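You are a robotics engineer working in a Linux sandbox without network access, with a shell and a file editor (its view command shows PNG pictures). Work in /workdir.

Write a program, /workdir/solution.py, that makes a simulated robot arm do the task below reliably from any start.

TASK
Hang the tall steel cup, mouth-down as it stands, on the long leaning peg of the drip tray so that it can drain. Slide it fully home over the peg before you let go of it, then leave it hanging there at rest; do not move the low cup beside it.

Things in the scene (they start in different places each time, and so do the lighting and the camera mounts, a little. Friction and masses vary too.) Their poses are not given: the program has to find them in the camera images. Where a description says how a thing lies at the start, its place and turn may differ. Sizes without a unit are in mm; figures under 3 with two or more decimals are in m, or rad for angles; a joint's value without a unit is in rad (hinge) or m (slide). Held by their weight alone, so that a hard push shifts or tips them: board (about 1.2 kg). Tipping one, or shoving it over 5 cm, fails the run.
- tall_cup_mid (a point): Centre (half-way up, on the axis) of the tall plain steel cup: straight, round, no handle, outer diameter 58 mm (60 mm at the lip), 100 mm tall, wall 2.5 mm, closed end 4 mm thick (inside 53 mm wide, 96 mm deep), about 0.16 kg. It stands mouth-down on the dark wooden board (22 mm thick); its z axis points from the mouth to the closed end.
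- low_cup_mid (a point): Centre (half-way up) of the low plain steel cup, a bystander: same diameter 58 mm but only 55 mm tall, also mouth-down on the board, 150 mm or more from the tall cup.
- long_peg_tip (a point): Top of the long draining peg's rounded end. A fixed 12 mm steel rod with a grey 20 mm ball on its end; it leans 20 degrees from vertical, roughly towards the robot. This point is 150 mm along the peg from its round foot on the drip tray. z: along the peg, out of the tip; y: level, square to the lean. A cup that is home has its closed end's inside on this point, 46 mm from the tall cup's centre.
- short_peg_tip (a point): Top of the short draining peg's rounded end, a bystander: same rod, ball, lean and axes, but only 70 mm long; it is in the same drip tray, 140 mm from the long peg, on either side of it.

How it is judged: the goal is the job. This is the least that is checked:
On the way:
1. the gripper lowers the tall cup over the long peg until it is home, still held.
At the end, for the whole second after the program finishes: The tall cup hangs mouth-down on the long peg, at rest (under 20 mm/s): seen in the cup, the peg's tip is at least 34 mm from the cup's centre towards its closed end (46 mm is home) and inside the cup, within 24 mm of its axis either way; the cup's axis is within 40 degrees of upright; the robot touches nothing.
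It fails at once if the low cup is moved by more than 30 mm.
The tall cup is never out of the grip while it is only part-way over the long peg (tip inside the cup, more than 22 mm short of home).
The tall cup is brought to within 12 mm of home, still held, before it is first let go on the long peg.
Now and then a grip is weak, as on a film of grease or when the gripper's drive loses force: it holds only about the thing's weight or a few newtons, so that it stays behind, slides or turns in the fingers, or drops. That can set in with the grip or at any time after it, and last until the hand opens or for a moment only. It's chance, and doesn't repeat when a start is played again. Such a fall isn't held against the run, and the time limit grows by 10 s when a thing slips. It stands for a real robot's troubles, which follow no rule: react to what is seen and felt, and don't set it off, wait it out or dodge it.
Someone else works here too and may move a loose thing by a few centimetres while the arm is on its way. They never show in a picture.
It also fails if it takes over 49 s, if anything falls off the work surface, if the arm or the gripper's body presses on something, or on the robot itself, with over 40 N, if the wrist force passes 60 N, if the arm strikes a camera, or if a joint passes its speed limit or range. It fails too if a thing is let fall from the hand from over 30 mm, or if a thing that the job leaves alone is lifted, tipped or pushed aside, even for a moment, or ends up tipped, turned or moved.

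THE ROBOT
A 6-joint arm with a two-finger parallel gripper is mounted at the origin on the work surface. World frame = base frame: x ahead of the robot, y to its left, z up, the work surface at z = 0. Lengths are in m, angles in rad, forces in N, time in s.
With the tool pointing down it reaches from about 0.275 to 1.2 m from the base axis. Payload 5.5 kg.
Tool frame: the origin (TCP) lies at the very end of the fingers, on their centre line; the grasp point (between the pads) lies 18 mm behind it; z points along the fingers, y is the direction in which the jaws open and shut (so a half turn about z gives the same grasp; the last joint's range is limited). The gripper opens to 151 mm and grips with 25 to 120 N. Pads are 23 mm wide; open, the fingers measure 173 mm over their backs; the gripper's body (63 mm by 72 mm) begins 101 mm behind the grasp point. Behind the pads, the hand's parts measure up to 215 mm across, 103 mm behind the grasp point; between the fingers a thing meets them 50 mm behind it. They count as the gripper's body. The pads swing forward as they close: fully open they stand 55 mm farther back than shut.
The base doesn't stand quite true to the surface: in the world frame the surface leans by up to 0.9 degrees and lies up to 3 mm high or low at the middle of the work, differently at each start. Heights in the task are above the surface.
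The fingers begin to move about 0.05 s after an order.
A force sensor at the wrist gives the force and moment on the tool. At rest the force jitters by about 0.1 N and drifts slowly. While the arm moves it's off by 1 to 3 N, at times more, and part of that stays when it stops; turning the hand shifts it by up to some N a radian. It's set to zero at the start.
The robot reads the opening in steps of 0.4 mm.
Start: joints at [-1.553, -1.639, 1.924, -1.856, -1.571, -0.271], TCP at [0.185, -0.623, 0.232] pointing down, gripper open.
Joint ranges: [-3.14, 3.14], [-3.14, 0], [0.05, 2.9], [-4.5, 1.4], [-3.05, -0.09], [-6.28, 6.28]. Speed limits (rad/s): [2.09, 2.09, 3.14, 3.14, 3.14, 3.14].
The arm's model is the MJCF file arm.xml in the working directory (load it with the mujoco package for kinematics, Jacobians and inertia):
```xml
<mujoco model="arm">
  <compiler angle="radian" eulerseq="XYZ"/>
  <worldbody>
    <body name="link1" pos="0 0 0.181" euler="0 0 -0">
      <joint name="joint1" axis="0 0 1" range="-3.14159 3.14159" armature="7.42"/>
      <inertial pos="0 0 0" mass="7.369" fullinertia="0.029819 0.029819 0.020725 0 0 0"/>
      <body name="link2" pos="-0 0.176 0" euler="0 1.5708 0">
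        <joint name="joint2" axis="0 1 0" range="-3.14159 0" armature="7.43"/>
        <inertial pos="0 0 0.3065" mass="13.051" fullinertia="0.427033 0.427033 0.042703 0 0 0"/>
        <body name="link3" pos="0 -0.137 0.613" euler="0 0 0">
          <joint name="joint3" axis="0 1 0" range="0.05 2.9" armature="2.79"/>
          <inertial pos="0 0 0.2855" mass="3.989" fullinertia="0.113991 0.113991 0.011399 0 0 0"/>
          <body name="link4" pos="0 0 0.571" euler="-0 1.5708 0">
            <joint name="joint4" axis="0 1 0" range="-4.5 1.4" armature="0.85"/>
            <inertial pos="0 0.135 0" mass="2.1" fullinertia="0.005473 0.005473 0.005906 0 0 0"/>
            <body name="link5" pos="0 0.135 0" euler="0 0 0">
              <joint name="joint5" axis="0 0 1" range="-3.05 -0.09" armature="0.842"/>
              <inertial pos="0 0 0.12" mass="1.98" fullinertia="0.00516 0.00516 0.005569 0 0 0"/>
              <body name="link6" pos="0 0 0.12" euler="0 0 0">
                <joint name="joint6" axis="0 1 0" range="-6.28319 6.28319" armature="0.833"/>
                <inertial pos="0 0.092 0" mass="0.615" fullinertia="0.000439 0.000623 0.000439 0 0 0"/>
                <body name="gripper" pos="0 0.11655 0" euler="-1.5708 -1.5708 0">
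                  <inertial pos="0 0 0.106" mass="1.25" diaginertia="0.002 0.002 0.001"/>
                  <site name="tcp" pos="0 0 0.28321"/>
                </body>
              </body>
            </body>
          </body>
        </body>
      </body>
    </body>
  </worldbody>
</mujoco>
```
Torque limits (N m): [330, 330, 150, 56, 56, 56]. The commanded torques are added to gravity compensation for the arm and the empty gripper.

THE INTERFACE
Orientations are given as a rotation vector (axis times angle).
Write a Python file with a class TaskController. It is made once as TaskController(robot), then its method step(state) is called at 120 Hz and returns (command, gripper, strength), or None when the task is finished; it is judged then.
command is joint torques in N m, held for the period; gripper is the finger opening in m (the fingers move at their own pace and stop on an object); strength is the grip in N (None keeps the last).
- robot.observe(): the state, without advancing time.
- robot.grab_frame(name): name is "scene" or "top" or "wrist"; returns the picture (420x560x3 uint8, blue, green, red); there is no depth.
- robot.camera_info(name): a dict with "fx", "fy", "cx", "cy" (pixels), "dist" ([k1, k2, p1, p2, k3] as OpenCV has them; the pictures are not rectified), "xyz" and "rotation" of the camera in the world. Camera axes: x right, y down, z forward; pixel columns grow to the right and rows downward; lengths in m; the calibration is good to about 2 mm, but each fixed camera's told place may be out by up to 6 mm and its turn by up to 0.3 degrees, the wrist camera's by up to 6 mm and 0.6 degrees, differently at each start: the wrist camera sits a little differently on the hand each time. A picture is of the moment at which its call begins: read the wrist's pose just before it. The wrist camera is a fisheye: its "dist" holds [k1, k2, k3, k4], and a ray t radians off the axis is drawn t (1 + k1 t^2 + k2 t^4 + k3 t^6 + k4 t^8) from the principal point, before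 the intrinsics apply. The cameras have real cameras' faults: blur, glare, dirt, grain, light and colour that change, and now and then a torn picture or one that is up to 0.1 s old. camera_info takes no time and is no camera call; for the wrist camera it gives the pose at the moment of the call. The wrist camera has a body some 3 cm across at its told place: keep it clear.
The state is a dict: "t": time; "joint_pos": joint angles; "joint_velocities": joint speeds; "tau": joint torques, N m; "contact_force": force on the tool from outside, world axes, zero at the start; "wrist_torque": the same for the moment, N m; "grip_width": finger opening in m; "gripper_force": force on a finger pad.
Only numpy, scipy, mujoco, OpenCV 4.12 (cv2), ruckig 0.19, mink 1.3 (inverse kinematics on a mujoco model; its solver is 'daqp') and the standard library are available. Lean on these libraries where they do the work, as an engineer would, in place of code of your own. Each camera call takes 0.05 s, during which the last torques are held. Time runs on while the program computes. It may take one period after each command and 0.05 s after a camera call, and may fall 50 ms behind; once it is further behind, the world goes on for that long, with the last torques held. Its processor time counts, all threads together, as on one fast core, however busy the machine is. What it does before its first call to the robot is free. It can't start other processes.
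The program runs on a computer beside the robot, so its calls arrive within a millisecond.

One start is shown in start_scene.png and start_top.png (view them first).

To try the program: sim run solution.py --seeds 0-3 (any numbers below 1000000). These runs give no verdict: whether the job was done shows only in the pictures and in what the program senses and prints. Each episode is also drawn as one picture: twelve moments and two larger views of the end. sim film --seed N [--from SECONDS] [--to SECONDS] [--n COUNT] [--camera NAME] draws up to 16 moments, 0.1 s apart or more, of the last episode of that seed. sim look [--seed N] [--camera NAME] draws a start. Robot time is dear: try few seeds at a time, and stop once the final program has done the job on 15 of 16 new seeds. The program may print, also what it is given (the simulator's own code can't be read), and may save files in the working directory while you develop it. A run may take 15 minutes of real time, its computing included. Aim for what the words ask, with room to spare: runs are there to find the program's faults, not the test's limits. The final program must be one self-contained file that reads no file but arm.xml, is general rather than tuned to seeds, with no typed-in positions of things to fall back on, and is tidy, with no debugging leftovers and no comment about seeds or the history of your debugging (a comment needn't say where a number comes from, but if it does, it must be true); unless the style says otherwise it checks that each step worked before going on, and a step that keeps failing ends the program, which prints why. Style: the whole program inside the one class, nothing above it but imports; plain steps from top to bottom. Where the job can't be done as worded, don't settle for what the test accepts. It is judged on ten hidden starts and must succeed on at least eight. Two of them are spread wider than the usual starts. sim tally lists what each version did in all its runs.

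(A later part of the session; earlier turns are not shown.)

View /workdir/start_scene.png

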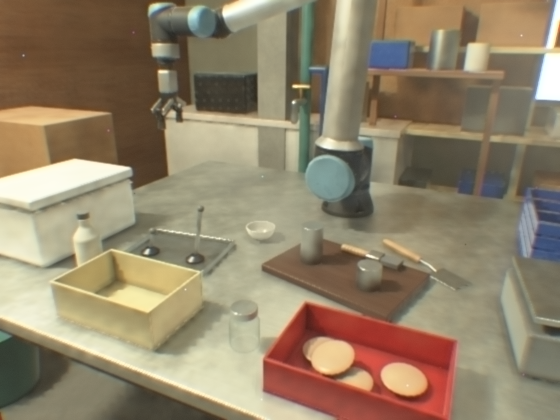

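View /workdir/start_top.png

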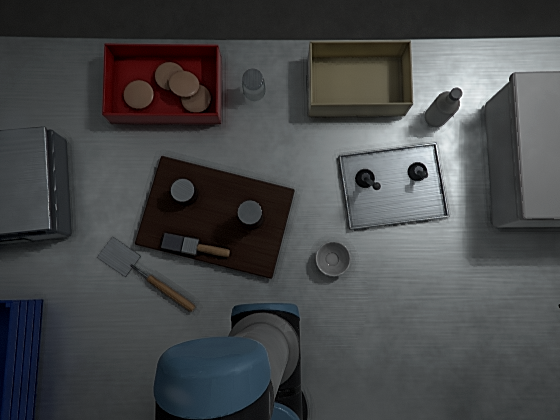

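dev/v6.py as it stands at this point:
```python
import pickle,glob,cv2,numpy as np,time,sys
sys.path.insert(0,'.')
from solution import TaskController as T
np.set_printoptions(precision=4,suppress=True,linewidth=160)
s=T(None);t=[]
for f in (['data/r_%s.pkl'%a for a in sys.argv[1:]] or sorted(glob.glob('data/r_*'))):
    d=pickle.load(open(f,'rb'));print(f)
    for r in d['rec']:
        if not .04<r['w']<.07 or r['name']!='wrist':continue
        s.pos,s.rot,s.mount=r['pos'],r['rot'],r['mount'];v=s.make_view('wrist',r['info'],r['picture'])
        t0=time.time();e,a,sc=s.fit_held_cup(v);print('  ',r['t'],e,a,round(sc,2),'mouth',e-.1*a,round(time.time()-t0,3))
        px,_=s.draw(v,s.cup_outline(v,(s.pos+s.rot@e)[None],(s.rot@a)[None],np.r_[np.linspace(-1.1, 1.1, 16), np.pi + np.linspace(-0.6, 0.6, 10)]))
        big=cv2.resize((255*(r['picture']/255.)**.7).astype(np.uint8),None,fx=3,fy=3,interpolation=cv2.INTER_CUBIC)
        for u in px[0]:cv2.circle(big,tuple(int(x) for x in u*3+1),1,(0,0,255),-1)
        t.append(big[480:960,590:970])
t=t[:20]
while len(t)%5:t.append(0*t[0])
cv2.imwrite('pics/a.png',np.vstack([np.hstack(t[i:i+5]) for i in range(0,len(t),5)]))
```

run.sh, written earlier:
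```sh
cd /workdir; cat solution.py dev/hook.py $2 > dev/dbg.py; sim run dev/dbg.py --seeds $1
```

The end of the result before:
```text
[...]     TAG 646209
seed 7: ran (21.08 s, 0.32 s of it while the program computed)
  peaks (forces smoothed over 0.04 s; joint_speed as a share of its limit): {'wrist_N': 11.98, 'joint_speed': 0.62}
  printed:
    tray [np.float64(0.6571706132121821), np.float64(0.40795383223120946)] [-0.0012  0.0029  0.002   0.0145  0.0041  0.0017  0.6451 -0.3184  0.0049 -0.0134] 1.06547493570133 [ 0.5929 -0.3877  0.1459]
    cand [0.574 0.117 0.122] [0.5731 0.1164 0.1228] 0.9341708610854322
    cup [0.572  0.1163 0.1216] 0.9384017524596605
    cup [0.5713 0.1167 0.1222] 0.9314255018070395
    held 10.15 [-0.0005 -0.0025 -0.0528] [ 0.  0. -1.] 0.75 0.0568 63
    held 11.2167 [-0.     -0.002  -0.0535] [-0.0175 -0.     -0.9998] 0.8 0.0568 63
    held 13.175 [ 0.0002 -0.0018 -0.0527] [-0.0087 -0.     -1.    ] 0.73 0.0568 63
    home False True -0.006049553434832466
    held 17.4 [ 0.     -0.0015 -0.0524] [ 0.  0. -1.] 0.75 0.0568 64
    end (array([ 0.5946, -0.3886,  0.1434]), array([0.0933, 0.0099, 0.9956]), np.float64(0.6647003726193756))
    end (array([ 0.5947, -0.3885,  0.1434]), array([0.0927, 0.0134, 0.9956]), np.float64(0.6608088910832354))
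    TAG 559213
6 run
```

```bash
cd /workdir; sh dev/run.sh 8-15 | grep -v drawn | grep -v '^    cup\|cand'; python - <<'E'
import pickle,glob,numpy as np
np.set_printoptions(precision=2,suppress=True,linewidth=160)
for f in sorted(glob.glob('data/r_*')):
    d=pickle.load(open(f,'rb'));L=d['log']
    ts=[r['t'] for r in d['rec'] if .04<r['w']<.07]
    if len(ts)<4: continue
    m=(L[:,0]>ts[-2])&(L[:,0]<ts[-1]-.3);F=L[m,4:7]-L[m,4:7][0]
    m2=(L[:,0]>ts[0])&(L[:,0]<ts[-2])
    print(f,abs(F).max(0),'at rest',L[np.searchsorted(L[:,0],ts),6], L[m2,11].min(), L[m2,11].max())
E
```

```text
seed 8: ran (20.67 s, 0.35 s of it while the program computed)
  peaks (forces smoothed over 0.04 s; joint_speed as a share of its limit): {'wrist_N': 9.7, 'joint_speed': 0.71}
  printed:
    tray [np.float64(0.3659242866859123), np.float64(0.7687529457302983)] [ 0.0013 -0.0004 -0.0005  0.0067 -0.0022 -0.0013  0.6083 -0.1842  0.0037  0.2308] 0.6909117608928 [ 0.5423 -0.1278  0.1447]
    held 10.3667 [ 0.0015 -0.0005 -0.0512] [ 0.0175  0.     -0.9998] 0.77 0.055025000000000004 70
    held 11.4333 [ 0.0015 -0.0003 -0.0509] [ 0.  0. -1.] 0.7 0.055025000000000004 70
    held 12.9167 [-0.0002 -0.0005 -0.046 ] [-0.0087 -0.     -1.    ] 0.66 0.055025000000000004 70
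    home False True -0.00626304533602454
    held 16.9833 [ 0.0002 -0.0008 -0.0482] [ 0.0087  0.     -1.    ] 0.72 0.055025000000000004 70
    end (array([ 0.5436, -0.1272,  0.1444]), array([-0.0933,  0.0978,  0.9908]), np.float64(0.7868431956263374))
    end (array([ 0.5436, -0.1272,  0.1447]), array([-0.094 ,  0.1072,  0.9898]), np.float64(0.7922319469497513))
    TAG 660355
seed 9: ran (20.33 s, 0.33 s of it while the program computed)
  peaks (forces smoothed over 0.04 s; joint_speed as a share of its limit): {'wrist_N': 10.92, 'joint_speed': 0.67}
  printed:
    tray [np.float64(0.33736675921038395), np.float64(0.773894177061362)] [-0.0017  0.0008  0.0014  0.0017 -0.0026 -0.0003  0.5229 -0.3271  0.0051 -0.0455] 0.582315737861204 [ 0.4748 -0.2549  0.146 ]
    held 9.8833 [ 0.      0.0008 -0.0531] [ 0.  0. -1.] 0.68 0.05609 63
    held 10.9667 [-0.0003  0.0008 -0.0531] [-0.0087 -0.     -1.    ] 0.65 0.05609 63
    held 12.6083 [ 0.      0.0003 -0.0535] [ 0.  0. -1.] 0.73 0.05609 63
    home False True -0.0032474090412731933
    held 16.65 [ 0.0005  0.0005 -0.0543] [ 0.  0. -1.] 0.69 0.05609 63
    end (array([ 0.4746, -0.2546,  0.1461]), array([-0.233 , -0.0002,  0.9725]), np.float64(0.6873192197935979))
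    end (array([ 0.4745, -0.2547,  0.1464]), array([-0.2336,  0.0067,  0.9723]), np.float64(0.6903705804447334))
    TAG 651499
seed 10: ran (20.92 s, 0.33 s of it while the program computed)
  peaks (forces smoothed over 0.04 s; joint_speed as a share of its limit): {'wrist_N': 10.4, 'joint_speed': 0.58}
  printed:
    tray [np.float64(0.7082602674895432), np.float64(0.3610055435914637)] [ 0.0031 -0.     -0.0015  0.0108  0.0044  0.0004  0.599  -0.2302  0.0026 -0.4648] 1.1325991544759357 [ 0.5218 -0.2698  0.1435]
    held 10.3917 [ 0.0008  0.0013 -0.0553] [-0.0525 -0.     -0.9986] 0.8 0.0568 63
    held 11.4583 [-0.0012  0.     -0.0512] [-0.0087 -0.     -1.    ] 0.74 0.0568 63
    held 13.2167 [-0.002   0.     -0.0497] [-0.0175 -0.     -0.9998] 0.82 0.0568 63
    home False True -0.0057549938421273365
    held 17.3333 [-0.0022 -0.0003 -0.049 ] [-0.0087 -0.     -1.    ] 0.74 0.0568 64
    end (array([ 0.5241, -0.2705,  0.1411]), array([0.1043, 0.0927, 0.9902]), np.float64(0.8074556823129816))
    end (array([ 0.524 , -0.2705,  0.1412]), array([0.0987, 0.1053, 0.9895]), np.float64(0.8095762813834555))
    TAG 661299
seed 11: ran (20.55 s, 0.33 s of it while the program computed)
  peaks (forces smoothed over 0.04 s; joint_speed as a share of its limit): {'wrist_N': 12.05, 'joint_speed': 0.68}
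  printed:
    tray [np.float64(0.3309317869237314), np.float64(0.7923457142544358)] [-0.0019 -0.0035 -0.001   0.0053 -0.0059 -0.001   0.5828 -0.2462  0.0042 -0.0615] 0.689162045843954 [ 0.5359 -0.1732  0.1451]
    held 10.225 [ 0.0007 -0.0005 -0.0542] [-0.0087 -0.     -1.    ] 0.78 0.055735 63
    held 11.325 [-0.0005 -0.0003 -0.0512] [-0.0175 -0.     -0.9998] 0.78 0.055735 63
    held 12.475 [-0.0005 -0.0003 -0.0512] [-0.0175 -0.     -0.9998] 0.67 0.055735 63
    home False True -0.009156983584231084
    held 16.8583 [ 0.0017 -0.0005 -0.0569] [-0.0087 -0.     -1.    ] 0.66 0.055735 63
    end (array([ 0.5382, -0.1721,  0.1381]), array([-0.0775,  0.1038,  0.9916]), np.float64(0.8012354547989052))
    end (array([ 0.5382, -0.1722,  0.1381]), array([-0.0757,  0.1027,  0.9918]), np.float64(0.8039039320756984))
    TAG 618696
seed 12: ran (20.69 s, 0.33 s of it while the program computed)
  peaks (forces smoothed over 0.04 s; joint_speed as a share of its limit): {'wrist_N': 12.01, 'joint_speed': 0.67}
  printed:
    tray [np.float64(0.8288710591060081), np.float64(0.3821749461932362)] [ 0.0009 -0.0007  0.004  -0.0005  0.0008 -0.0001  0.6195 -0.2668  0.0081  0.0754] 0.7967773218334153 [ 0.5736 -0.3405  0.149 ]
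    held 10.1333 [ 0.0008  0.001  -0.0557] [ 0.0087  0.     -1.    ] 0.71 0.055735 63
    held 11.25 [-0.0003  0.001  -0.0527] [-0.0087 -0.     -1.    ] 0.74 0.055735 63
    held 13.0083 [-0.0005  0.     -0.0535] [-0.0175 -0.     -0.9998] 0.7 0.055735 63
    home False True -0.0023765746500861665
    held 17.0 [-0.0002  0.001  -0.0545] [-0.0699 -0.     -0.9976] 0.72 0.055735 63
    end (array([ 0.573 , -0.3403,  0.1481]), array([-0.0756,  0.0549,  0.9956]), np.float64(0.7721522570921744))
    end (array([ 0.573 , -0.3402,  0.1478]), array([-0.069 ,  0.0587,  0.9959]), np.float64(0.772575629792593))
    TAG 629432
seed 13: ran (21.33 s, 0.34 s of it while the program computed)
  peaks (forces smoothed over 0.04 s; joint_speed as a share of its limit): {'wrist_N': 11.22, 'joint_speed': 0.58}
  printed:
    tray [np.float64(0.33458359494541495), np.float64(0.8442826873649848)] [-0.0038 -0.0002  0.0009 -0.0009 -0.0011  0.001   0.6141 -0.2248  0.0049 -0.1269] 0.6220523641408945 [ 0.572  -0.1489  0.1458]
    held 10.5917 [ 0.0003  0.0003 -0.0546] [ 0.0087  0.     -1.    ] 0.75 0.055735 63
    held 11.65 [-0.0002  0.     -0.0542] [ 0.0087  0.     -1.    ] 0.77 0.055735 63
    held 13.7083 [-0.0002 -0.0005 -0.0531] [ 0.0087  0.     -1.    ] 0.74 0.055735 63
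    home False True -0.0016380881492084841
    held 17.65 [-0.0002 -0.0005 -0.0527] [ 0.0087  0.     -1.    ] 0.76 0.055735 63
    end (array([ 0.571 , -0.1494,  0.1447]), array([-0.0707, -0.0253,  0.9972]), np.float64(0.8375996673477132))
    end (array([ 0.571 , -0.1494,  0.1446]), array([-0.0522, -0.025 ,  0.9983]), np.float64(0.8378609434455951))
    TAG 660611
seed 14: ran (20.78 s, 0.26 s of it while the program computed)
  peaks (forces smoothed over 0.04 s; joint_speed as a share of its limit): {'wrist_N': 9.7, 'joint_speed': 0.66}
  printed:
    tray [np.float64(0.3854399159376678), np.float64(0.6360459598368454)] [-0.0011 -0.0011  0.0025  0.0061  0.001   0.0008  0.6158 -0.1895  0.0067 -0.0997] 0.48582805485201364 [ 0.5717 -0.1147  0.1477]
    held 10.35 [ 0.0003  0.0005 -0.0512] [-0.0087 -0.     -1.    ] 0.8 0.055025000000000004 70
    held 11.45 [ 0.0003  0.0008 -0.0512] [-0.0087 -0.     -1.    ] 0.82 0.055025000000000004 70
    held 13.0583 [-0.001   0.0003 -0.0505] [-0.0175 -0.     -0.9998] 0.7 0.055025000000000004 70
    home False True -0.0059259324783551
    held 17.2 [ 0.0044  0.0013 -0.0666] [ 0.0087  0.     -1.    ] 0.69 0.055025000000000004 70
    end (array([ 0.5741, -0.1156,  0.1471]), array([-0.1577,  0.0294,  0.9871]), np.float64(0.6282389527729221))
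    end (array([ 0.5741, -0.1155,  0.1478]), array([-0.1767,  0.0485,  0.9831]), np.float64(0.6342853857801534))
    TAG 639514
seed 15: ran (20.72 s, 0.36 s of it while the program computed)
  peaks (forces smoothed over 0.04 s; joint_speed as a share of its limit): {'wrist_N': 11.99, 'joint_speed': 0.67}
  printed:
    tray [np.float64(0.37304700976253774), np.float64(0.7096641493744539)] [ 0.003   0.001  -0.0004  0.009   0.0073  0.0013  0.5439 -0.2524  0.0032  0.1161] 1.1467840354637822 [ 0.4848 -0.1888  0.1442]
    held 10.2083 [ 0.     -0.001  -0.0531] [ 0.  0. -1.] 0.76 0.057155000000000004 63
    held 11.2667 [-0.0005 -0.0008 -0.0528] [ 0.  0. -1.] 0.73 0.057155000000000004 63
    held 13.1583 [ 0.0005 -0.0003 -0.0535] [ 0.  0. -1.] 0.66 0.057155000000000004 63
    home False True -0.0006420725937595096
    held 17.0417 [ 0.0003 -0.0008 -0.0531] [ 0.0087  0.     -1.    ] 0.66 0.057155000000000004 64
    end (array([ 0.483 , -0.1893,  0.1466]), array([-0.1084,  0.0555,  0.9926]), np.float64(0.7300098552055435))
    end (array([ 0.483 , -0.1894,  0.1465]), array([-0.0995,  0.0565,  0.9934]), np.float64(0.7270839631869399))
    TAG 608361
8 run
data/r_559213.pkl [0.98 0.88 1.96] at rest [-1.6  -1.7  -1.29  0.46] 63.35221488398505 63.39617231849262
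data/r_591879.pkl [1.07 1.09 1.9 ] at rest [13.71 -1.91 -2.39 -0.68] 62.99185935688001 64.09292224121145
data/r_608361.pkl [0.85 1.25 2.34] at rest [-0.98 -1.24 -0.9   0.35] 63.39340802056313 63.43623516487469
data/r_609200.pkl [0.98 0.92 1.92] at rest [-1.58 -2.09 -2.56 -0.18] 63.20100959136823 63.2596676722892
data/r_613322.pkl [1.04 1.28 1.67] at rest [-2.29 -2.66 -2.64 -1.15] 63.29489747021398 63.35094443336857
data/r_618696.pkl [1.23 1.67 1.39] at rest [-0.86 -1.39 -0.92  0.94] 63.0582726766832 63.18507209703533
data/r_626578.pkl [0.99 1.71 1.61] at rest [-1.68 -1.51 -1.45 -0.22] 63.37733907351122 63.416913317758485
data/r_629001.pkl [0.95 1.19 1.34] at rest [-1.53 -1.33 -1.33 -0.26] 63.2929623142871 63.326841063467455
data/r_629432.pkl [0.98 1.56 1.54] at rest [-1.55 -1.76 -1.65  0.35] 63.15620576462635 63.214737731121424
data/r_635231.pkl [1.03 0.89 1.66] at rest [ 3.35 -1.9  -1.48 -0.5 ] 32.849186598323286 37.16892037075013
data/r_639514.pkl [1.34 1.46 1.69] at rest [-1.73 -1.82 -1.92 -0.27] 69.66793170198798 69.91026062518358
data/r_646209.pkl [0.92 0.91 1.54] at rest [-1.42 -1.93 -1.48  0.37] 63.64331661723554 63.69393764762208
data/r_651499.pkl [1.41 1.02 1.41] at rest [-1.56 -1.45 -1.22 -0.1 ] 63.14070197316653 63.20057649742523
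data/r_660355.pkl [0.92 1.33 1.37] at rest [-1.37 -1.81 -1.63  0.41] 69.59402236407414 69.84739702483807
data/r_660611.pkl [0.95 0.84 2.09] at rest [-1.45 -1.55 -1.38  0.32] 63.20357287180286 63.35343611254302
data/r_661299.pkl [1.06 0.98 1.73] at rest [-2.06 -1.7  -1.38 -0.11] 63.356422005880404 63.40369130672855
```

```bash
cd /workdir; python dev/v6.py 639514 660355 661299 618696 629001
```

View /workdir/pics/a.png

```text
data/r_639514.pkl
   10.35 [ 0.0003  0.0005 -0.0512] [-0.0087 -0.     -1.    ] 0.8 mouth [0.0011 0.0005 0.0487] 0.069
   11.45 [ 0.0003  0.0008 -0.0512] [-0.0087 -0.     -1.    ] 0.82 mouth [0.0011 0.0008 0.0487] 0.062
   13.0583 [-0.001   0.0003 -0.0505] [-0.0175 -0.     -0.9998] 0.7 mouth [0.0008 0.0003 0.0495] 0.057
   17.2 [ 0.0044  0.0013 -0.0666] [ 0.0087  0.     -1.    ] 0.69 mouth [0.0035 0.0013 0.0334] 0.061
data/r_660355.pkl
   10.3667 [ 0.0015 -0.0005 -0.0512] [ 0.0175  0.     -0.9998] 0.77 mouth [-0.0003 -0.0005  0.0487] 0.062
   11.4333 [ 0.0015 -0.0003 -0.0509] [ 0.  0. -1.] 0.7 mouth [ 0.0015 -0.0003  0.0491] 0.056
   12.9167 [-0.0002 -0.0005 -0.046 ] [-0.0087 -0.     -1.    ] 0.66 mouth [ 0.0007 -0.0005  0.054 ] 0.057
   16.9833 [ 0.0002 -0.0008 -0.0482] [ 0.0087  0.     -1.    ] 0.72 mouth [-0.0007 -0.0008  0.0517] 0.056
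data/r_661299.pkl
   10.3917 [ 0.0008  0.0013 -0.0553] [-0.0525 -0.     -0.9986] 0.8 mouth [0.0061 0.0013 0.0445] 0.055
   11.4583 [-0.0012  0.     -0.0512] [-0.0087 -0.     -1.    ] 0.74 mouth [-0.0004  0.      0.0487] 0.059
   13.2167 [-0.002   0.     -0.0497] [-0.0175 -0.     -0.9998] 0.82 mouth [-0.0002  0.      0.0502] 0.06
   17.3333 [-0.0022 -0.0003 -0.049 ] [-0.0087 -0.     -1.    ] 0.74 mouth [-0.0013 -0.0003  0.051 ] 0.06
data/r_618696.pkl
   10.225 [ 0.0007 -0.0005 -0.0542] [-0.0087 -0.     -1.    ] 0.78 mouth [ 0.0016 -0.0005  0.0457] 0.06
   11.325 [-0.0005 -0.0003 -0.0512] [-0.0175 -0.     -0.9998] 0.78 mouth [ 0.0013 -0.0003  0.0487] 0.058
   12.475 [-0.0005 -0.0003 -0.0512] [-0.0175 -0.     -0.9998] 0.67 mouth [ 0.0013 -0.0003  0.0487] 0.059
   16.8583 [ 0.0017 -0.0005 -0.0569] [-0.0087 -0.     -1.    ] 0.66 mouth [ 0.0026 -0.0005  0.0431] 0.056
data/r_629001.pkl
   10.125 [-0.0003 -0.0008 -0.0531] [-0.0087 -0.     -1.    ] 0.67 mouth [ 0.0006 -0.0008  0.0469] 0.057
   11.2083 [ 0.     -0.0005 -0.0531] [ 0.  0. -1.] 0.69 mouth [-0.     -0.0005  0.0469] 0.057
   12.9333 [-0.0025 -0.0008 -0.0512] [-0.035  -0.     -0.9994] 0.65 mouth [ 0.001  -0.0008  0.0487] 0.058
   17.2667 [-0.002  -0.0003 -0.052 ] [-0.0525 -0.     -0.9986] 0.66 mouth [ 0.0033 -0.0003  0.0479] 0.058
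```

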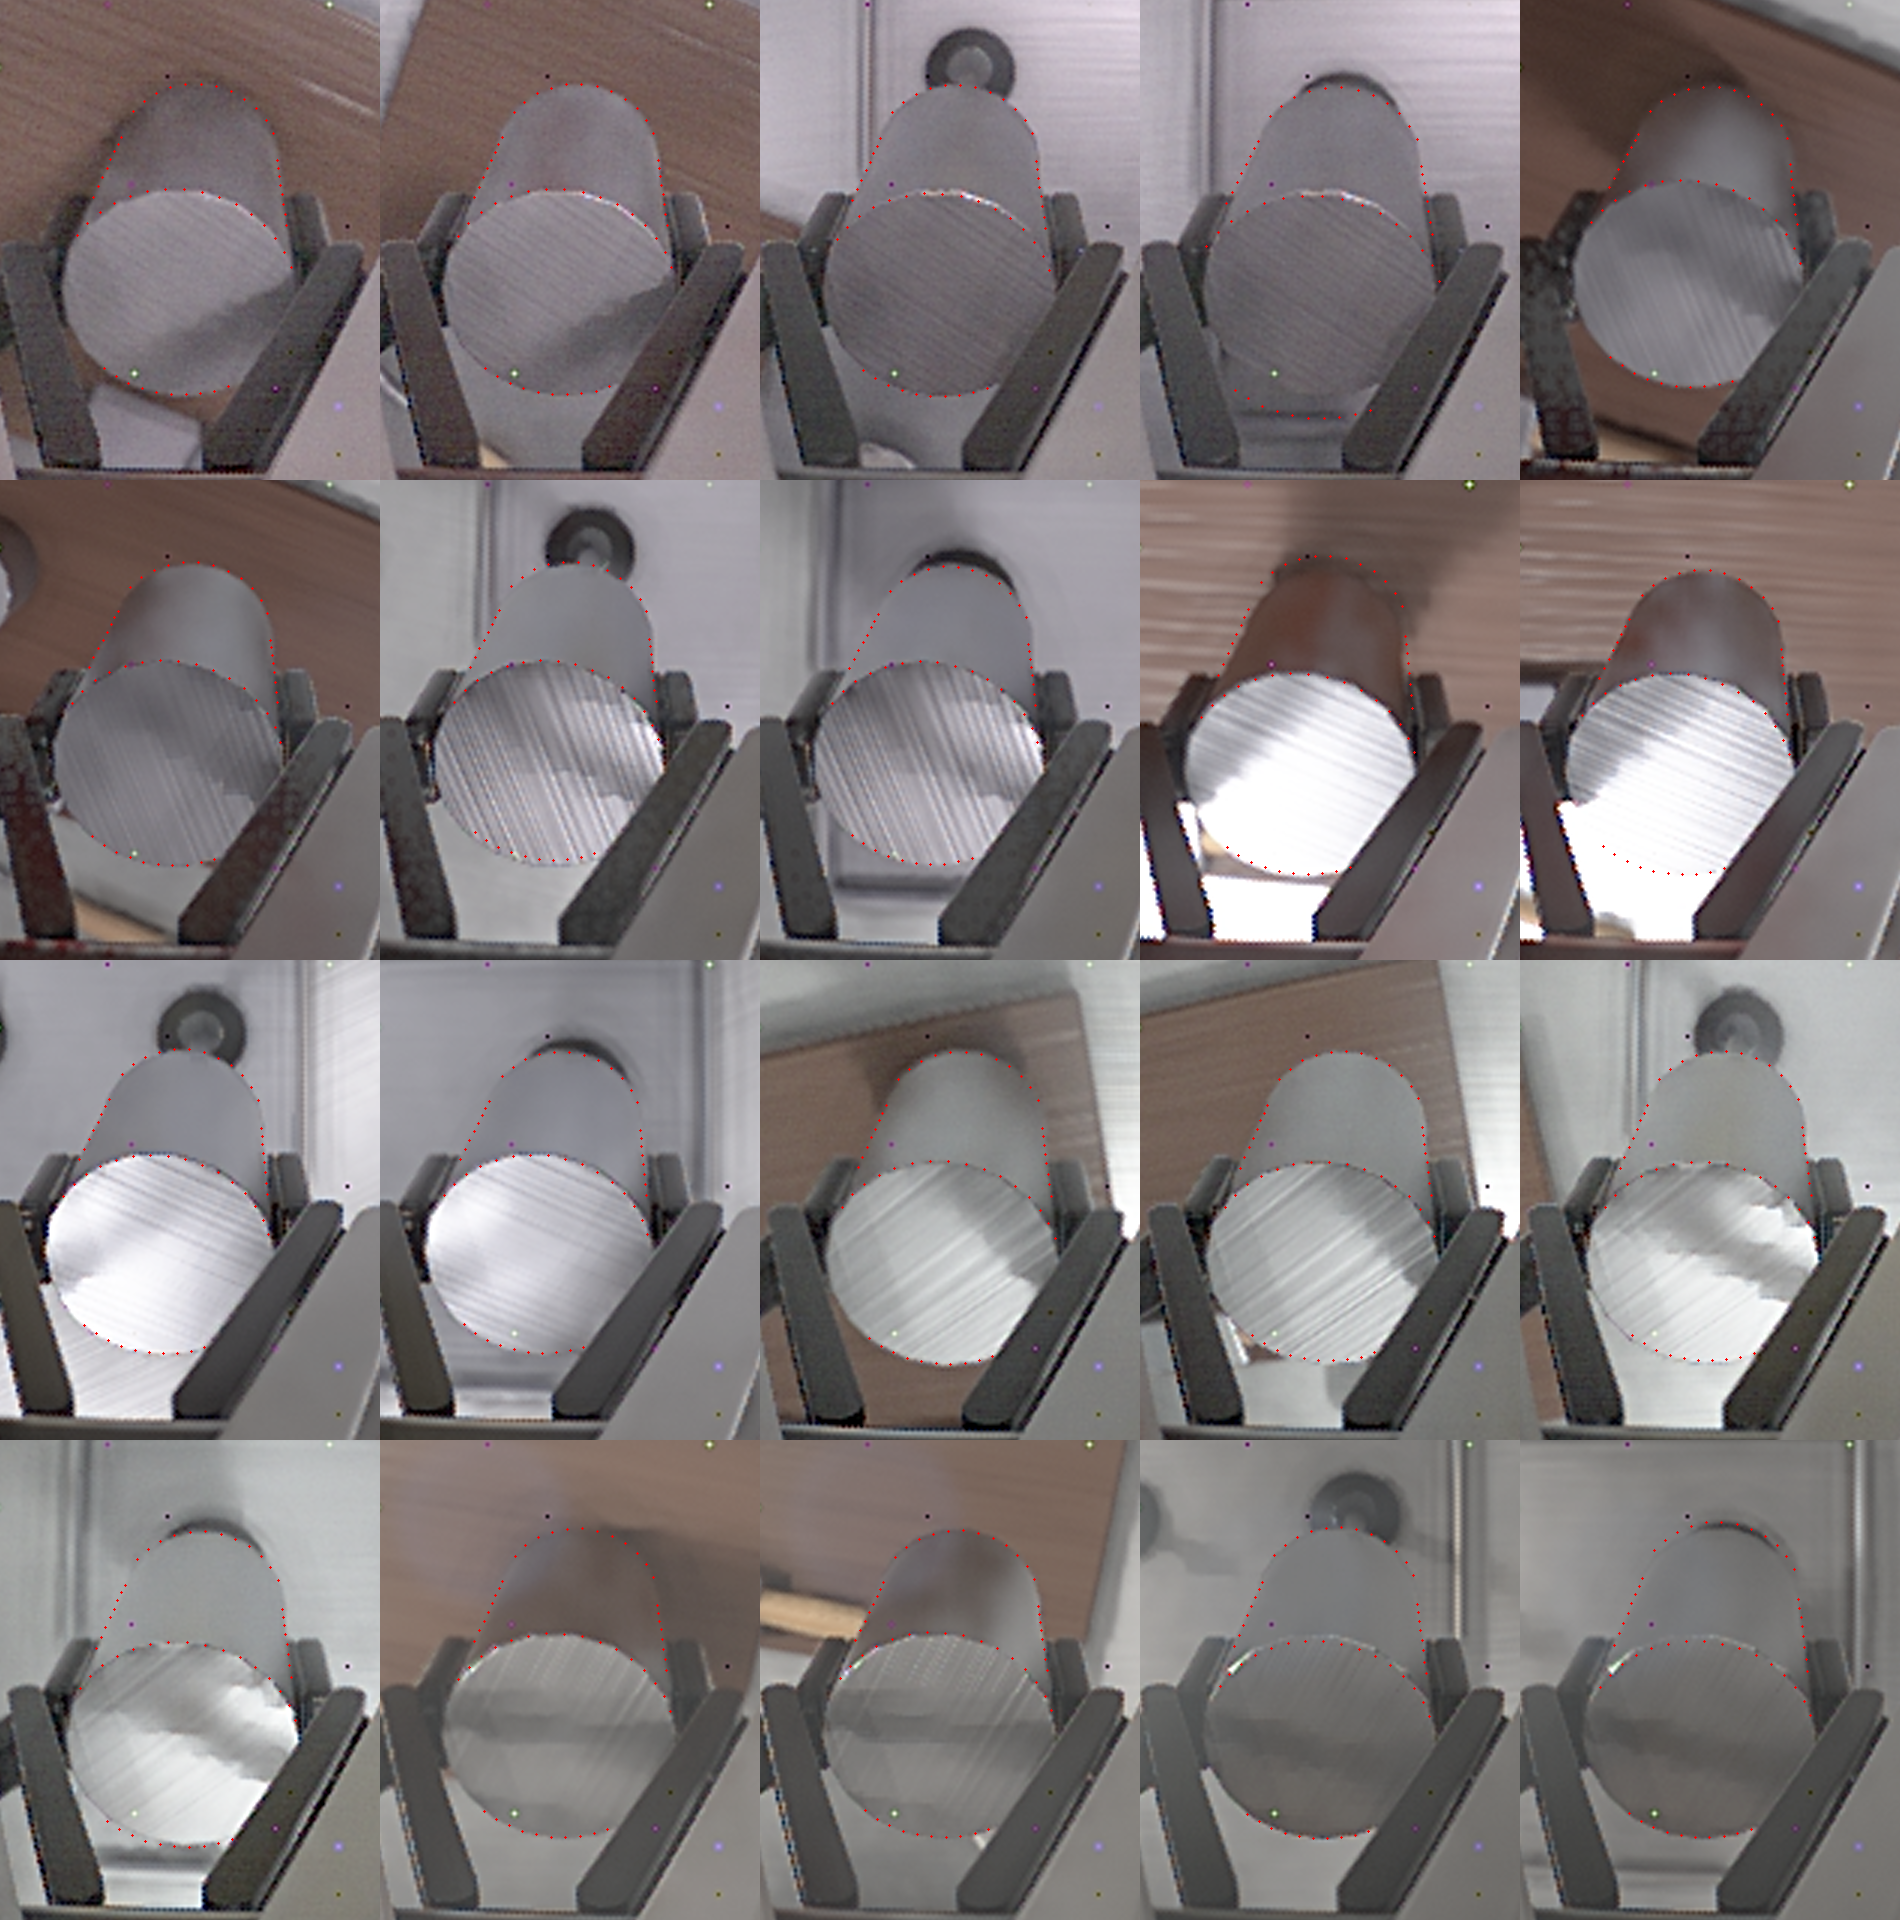

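```bash
cd /workdir; cat > dev/drop.py <<'E'
Hook=TaskController
class TaskController(Hook):
    def slide_home(s):
        s.t_drop=s.state['t']+0.3+0.9*((s.tip[0]*1e4)%1)
        return (yield from Hook.slide_home(s))
    def step(s,st):
        r=Hook.step(s,st)
        if r is not None and 0<st['t']-getattr(s,'t_drop',99)<0.25: r=(r[0],0.061,r[2])
        return r
E
sh dev/run.sh 2-4 dev/drop.py | grep -v '^    cup\|cand'
```

```text
seed 2: ran (17.64 s, 0.28 s of it while the program computed)
  peaks (forces smoothed over 0.04 s; joint_speed as a share of its limit): {'wrist_N': 11.63, 'joint_speed': 0.63}
  printed:
    tray [np.float64(0.7279658203459222), np.float64(0.3812276687761325)] [-0.002  -0.0006 -0.0007  0.0095 -0.001   0.0004  0.5482 -0.3055  0.0036 -0.0667] 0.6153533885210561 [ 0.4923 -0.3719  0.1445]
    held 10.0917 [-0.0003 -0.0005 -0.0539] [-0.0087 -0.     -1.    ] 0.67 0.0568 63
    held 11.1667 [ 0.     -0.0005 -0.0501] [ 0.  0. -1.] 0.7 0.055025000000000004 69
    held 12.9167 [-0.011  0.002 -0.039] [-0.3347 -0.     -0.9423] 0.35 -0.0 0
    Giving up at 16.3 s: LOST
    TAG 629001
seed 3: ran (23.72 s, 0.32 s of it while the program computed)
  peaks (forces smoothed over 0.04 s; joint_speed as a share of its limit): {'wrist_N': 10.78, 'joint_speed': 0.7}
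  printed:
    tray [np.float64(0.3826709858374248), np.float64(0.7417023916909566)] [-0.0012 -0.0005 -0.0003  0.001   0.005   0.0023  0.4814 -0.2807  0.0039  0.0889] 0.8874084197814206 [ 0.4241 -0.2156  0.1448]
    held 10.1333 [ 0.001  0.    -0.046] [-0.0437 -0.     -0.999 ] 0.78 0.056445 5
    SLIP on lift
    held 15.9083 [ 0.0005 -0.0008 -0.0543] [ 0.  0. -1.] 0.76 0.05538 64
    held 16.9667 [ 0.0004 -0.0003 -0.055 ] [-0.0175 -0.     -0.9998] 0.77 0.05538 64
    held 18.8 [ 0.0001  0.001  -0.0168] [-0.1568 -0.     -0.9876] 0.54 0.0 0
    Giving up at 22.4 s: LOST
    TAG 613322
seed 4: ran (17.81 s, 0.23 s of it while the program computed)
  peaks (forces smoothed over 0.04 s; joint_speed as a share of its limit): {'wrist_N': 9.5, 'joint_speed': 0.82}
  printed:
    tray [np.float64(0.34667112267356753), np.float64(0.8158553218355734)] [-0.0016  0.003   0.0003  0.0102  0.0054  0.0023  0.5432 -0.1682  0.0033  0.2923] 0.9696372784455422 [ 0.4739 -0.116   0.1443]
    held 10.175 [ 0.      0.     -0.0546] [ 0.  0. -1.] 0.8 0.0568 63
    held 11.2583 [ 0.     -0.0003 -0.0539] [ 0.  0. -1.] 0.7 0.0568 63
    held 12.6083 [-0.0008 -0.002  -0.0222] [-0.4706 -0.     -0.8823] 0.48 0.0 0
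    Giving up at 16.5 s: LOST
    TAG 626578
seed 2 drawn, picture: /workdir/pics/film_38_2.png
seed 3 drawn, picture: /workdir/pics/film_38_3.png
seed 4 drawn, picture: /workdir/pics/film_38_4.png
3 run
```

```bash
cd /workdir; python - <<'E'
import pickle,cv2,numpy as np
np.set_printoptions(precision=3,suppress=True,linewidth=160)
rows=[]
for t in ('629001','613322','626578'):
    d=pickle.load(open('data/r_%s.pkl'%t,'rb'));R=d['rec']
    rows.append(np.hstack([(255*(r['picture']/255.)**.7).astype(np.uint8) for r in R[-3:]]))
    L=d['log']
    if t!='626578': print(L[(L[:,0]>9.2)&(L[:,0]<11.3)][::6][:,[0,3,6,10,11]])
cv2.imwrite('pics/a.png',np.vstack(rows))
E
cp data/r_629001.pkl data/drop_a.pkl; cp data/r_613322.pkl data/drop_b.pkl; cp data/r_626578.pkl data/drop_c.pkl
```

View /workdir/pics/a.png

```text
[[ 9.208  0.064 -0.245  0.079  0.   ]
 [ 9.258  0.064 -0.407  0.071  0.   ]
 [ 9.308  0.064 -0.138  0.063  0.   ]
 [ 9.358  0.064 13.202  0.057 61.801]
 [ 9.408  0.064  7.397  0.057 63.336]
 [ 9.458  0.064 10.286  0.057 63.505]
 [ 9.508  0.064 10.983  0.057 63.657]
 [ 9.558  0.065  0.077  0.057 62.946]
 [ 9.608  0.067 -3.834  0.057 63.31 ]
 [ 9.658  0.07  -2.183  0.057 63.307]
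 [ 9.708  0.075 -1.27   0.057 63.302]
 [ 9.758  0.08  -0.883  0.057 63.301]
 [ 9.808  0.083  0.324  0.057 63.296]
 [ 9.858  0.084 -0.941  0.057 63.306]
 [ 9.908  0.084 -2.083  0.057 63.31 ]
 [ 9.958  0.084 -1.784  0.057 63.299]
 [10.008  0.084 -1.73   0.057 63.297]
 [10.158  0.084 -0.89   0.057 63.293]
 [10.208  0.085 -3.407  0.057 63.306]
 [10.258  0.087 -3.898  0.057 63.317]
 [10.308  0.092 -4.471  0.057 63.324]
 [10.358  0.1   -3.938  0.057 63.327]
 [10.408  0.11  -2.838  0.057 63.32 ]
 [10.458  0.123 -1.597  0.057 63.314]
 [10.508  0.135 -1.434  0.057 63.313]
 [10.558  0.148 -1.852  0.057 63.313]
 [10.608  0.16  -2.126  0.057 63.313]
 [10.658  0.173 -0.856  0.056 60.823]
 [10.708  0.185 -0.355  0.055 48.574]
 [10.758  0.195  0.599  0.056 16.836]
 [10.808  0.203  0.771  0.056 11.668]
 [10.858  0.207  1.132  0.055 69.215]
 [10.908  0.209 -0.407  0.055 69.224]
 [10.958  0.21  -1.572  0.055 69.232]
 [11.008  0.21  -1.332  0.055 69.232]
 [11.058  0.21  -1.54   0.055 69.232]
 [11.108  0.21  -1.437  0.055 69.233]
 [11.283  0.21  -1.183  0.055 69.233]]
[[ 9.208  0.068 -0.324  0.086  0.   ]
 [ 9.258  0.068 -0.317  0.078  0.   ]
 [ 9.308  0.068 -0.766  0.07   0.   ]
 [ 9.358  0.068 -0.337  0.062  0.   ]
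 [ 9.408  0.068  4.243  0.056 63.5  ]
 [ 9.458  0.068  8.114  0.056 63.949]
 [ 9.508  0.068  9.274  0.056 64.239]
 [ 9.558  0.068  9.716  0.056 64.227]
 [ 9.608  0.068 -2.757  0.055 66.847]
 [ 9.658  0.071 -4.498  0.056 33.913]
 [ 9.708  0.075 -2.184  0.056  7.679]
 [ 9.758  0.08  -1.239  0.056  5.393]
 [ 9.808  0.084 -1.213  0.056  4.934]
 [ 9.858  0.087 -0.55   0.056  4.786]
 [ 9.908  0.088 -1.138  0.056  4.775]
 [ 9.958  0.088 -2.472  0.056  4.769]
 [10.008  0.088 -2.218  0.056  4.76 ]
 [10.058  0.088 -2.303  0.056  4.756]
 [10.217  0.088 -1.455  0.056  4.753]
 [10.267  0.087 -1.214  0.056  4.755]
 [10.317  0.086 -2.446  0.056  4.754]
 [10.367  0.084 -3.8    0.056  4.751]
 [10.417  0.084 -2.407  0.056  4.743]
 [10.467  0.084 -2.333  0.056  4.754]
 [10.517  0.083 -1.421  0.056  4.762]
 [10.567  0.082 -2.719  0.056  4.757]
 [10.617  0.081 -2.473  0.056  4.753]
 [10.667  0.08  -2.465  0.056  4.754]
 [10.717  0.078 -2.89   0.056  4.758]
 [10.767  0.077 -1.53   0.056  3.708]
 [10.817  0.077  0.21   0.057  0.014]
 [10.867  0.077 -0.441  0.064  0.   ]
 [10.917  0.077  0.149  0.072  0.   ]
 [10.967  0.077  0.139  0.08   0.   ]
 [11.017  0.077  0.142  0.088  0.   ]
 [11.067  0.077 -0.138  0.096  0.   ]
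 [11.117  0.077  0.364  0.104  0.   ]
 [11.167  0.077  0.098  0.112  0.   ]
 [11.217  0.077  0.128  0.12   0.   ]
 [11.267  0.077 -0.084  0.128  0.   ]]
```

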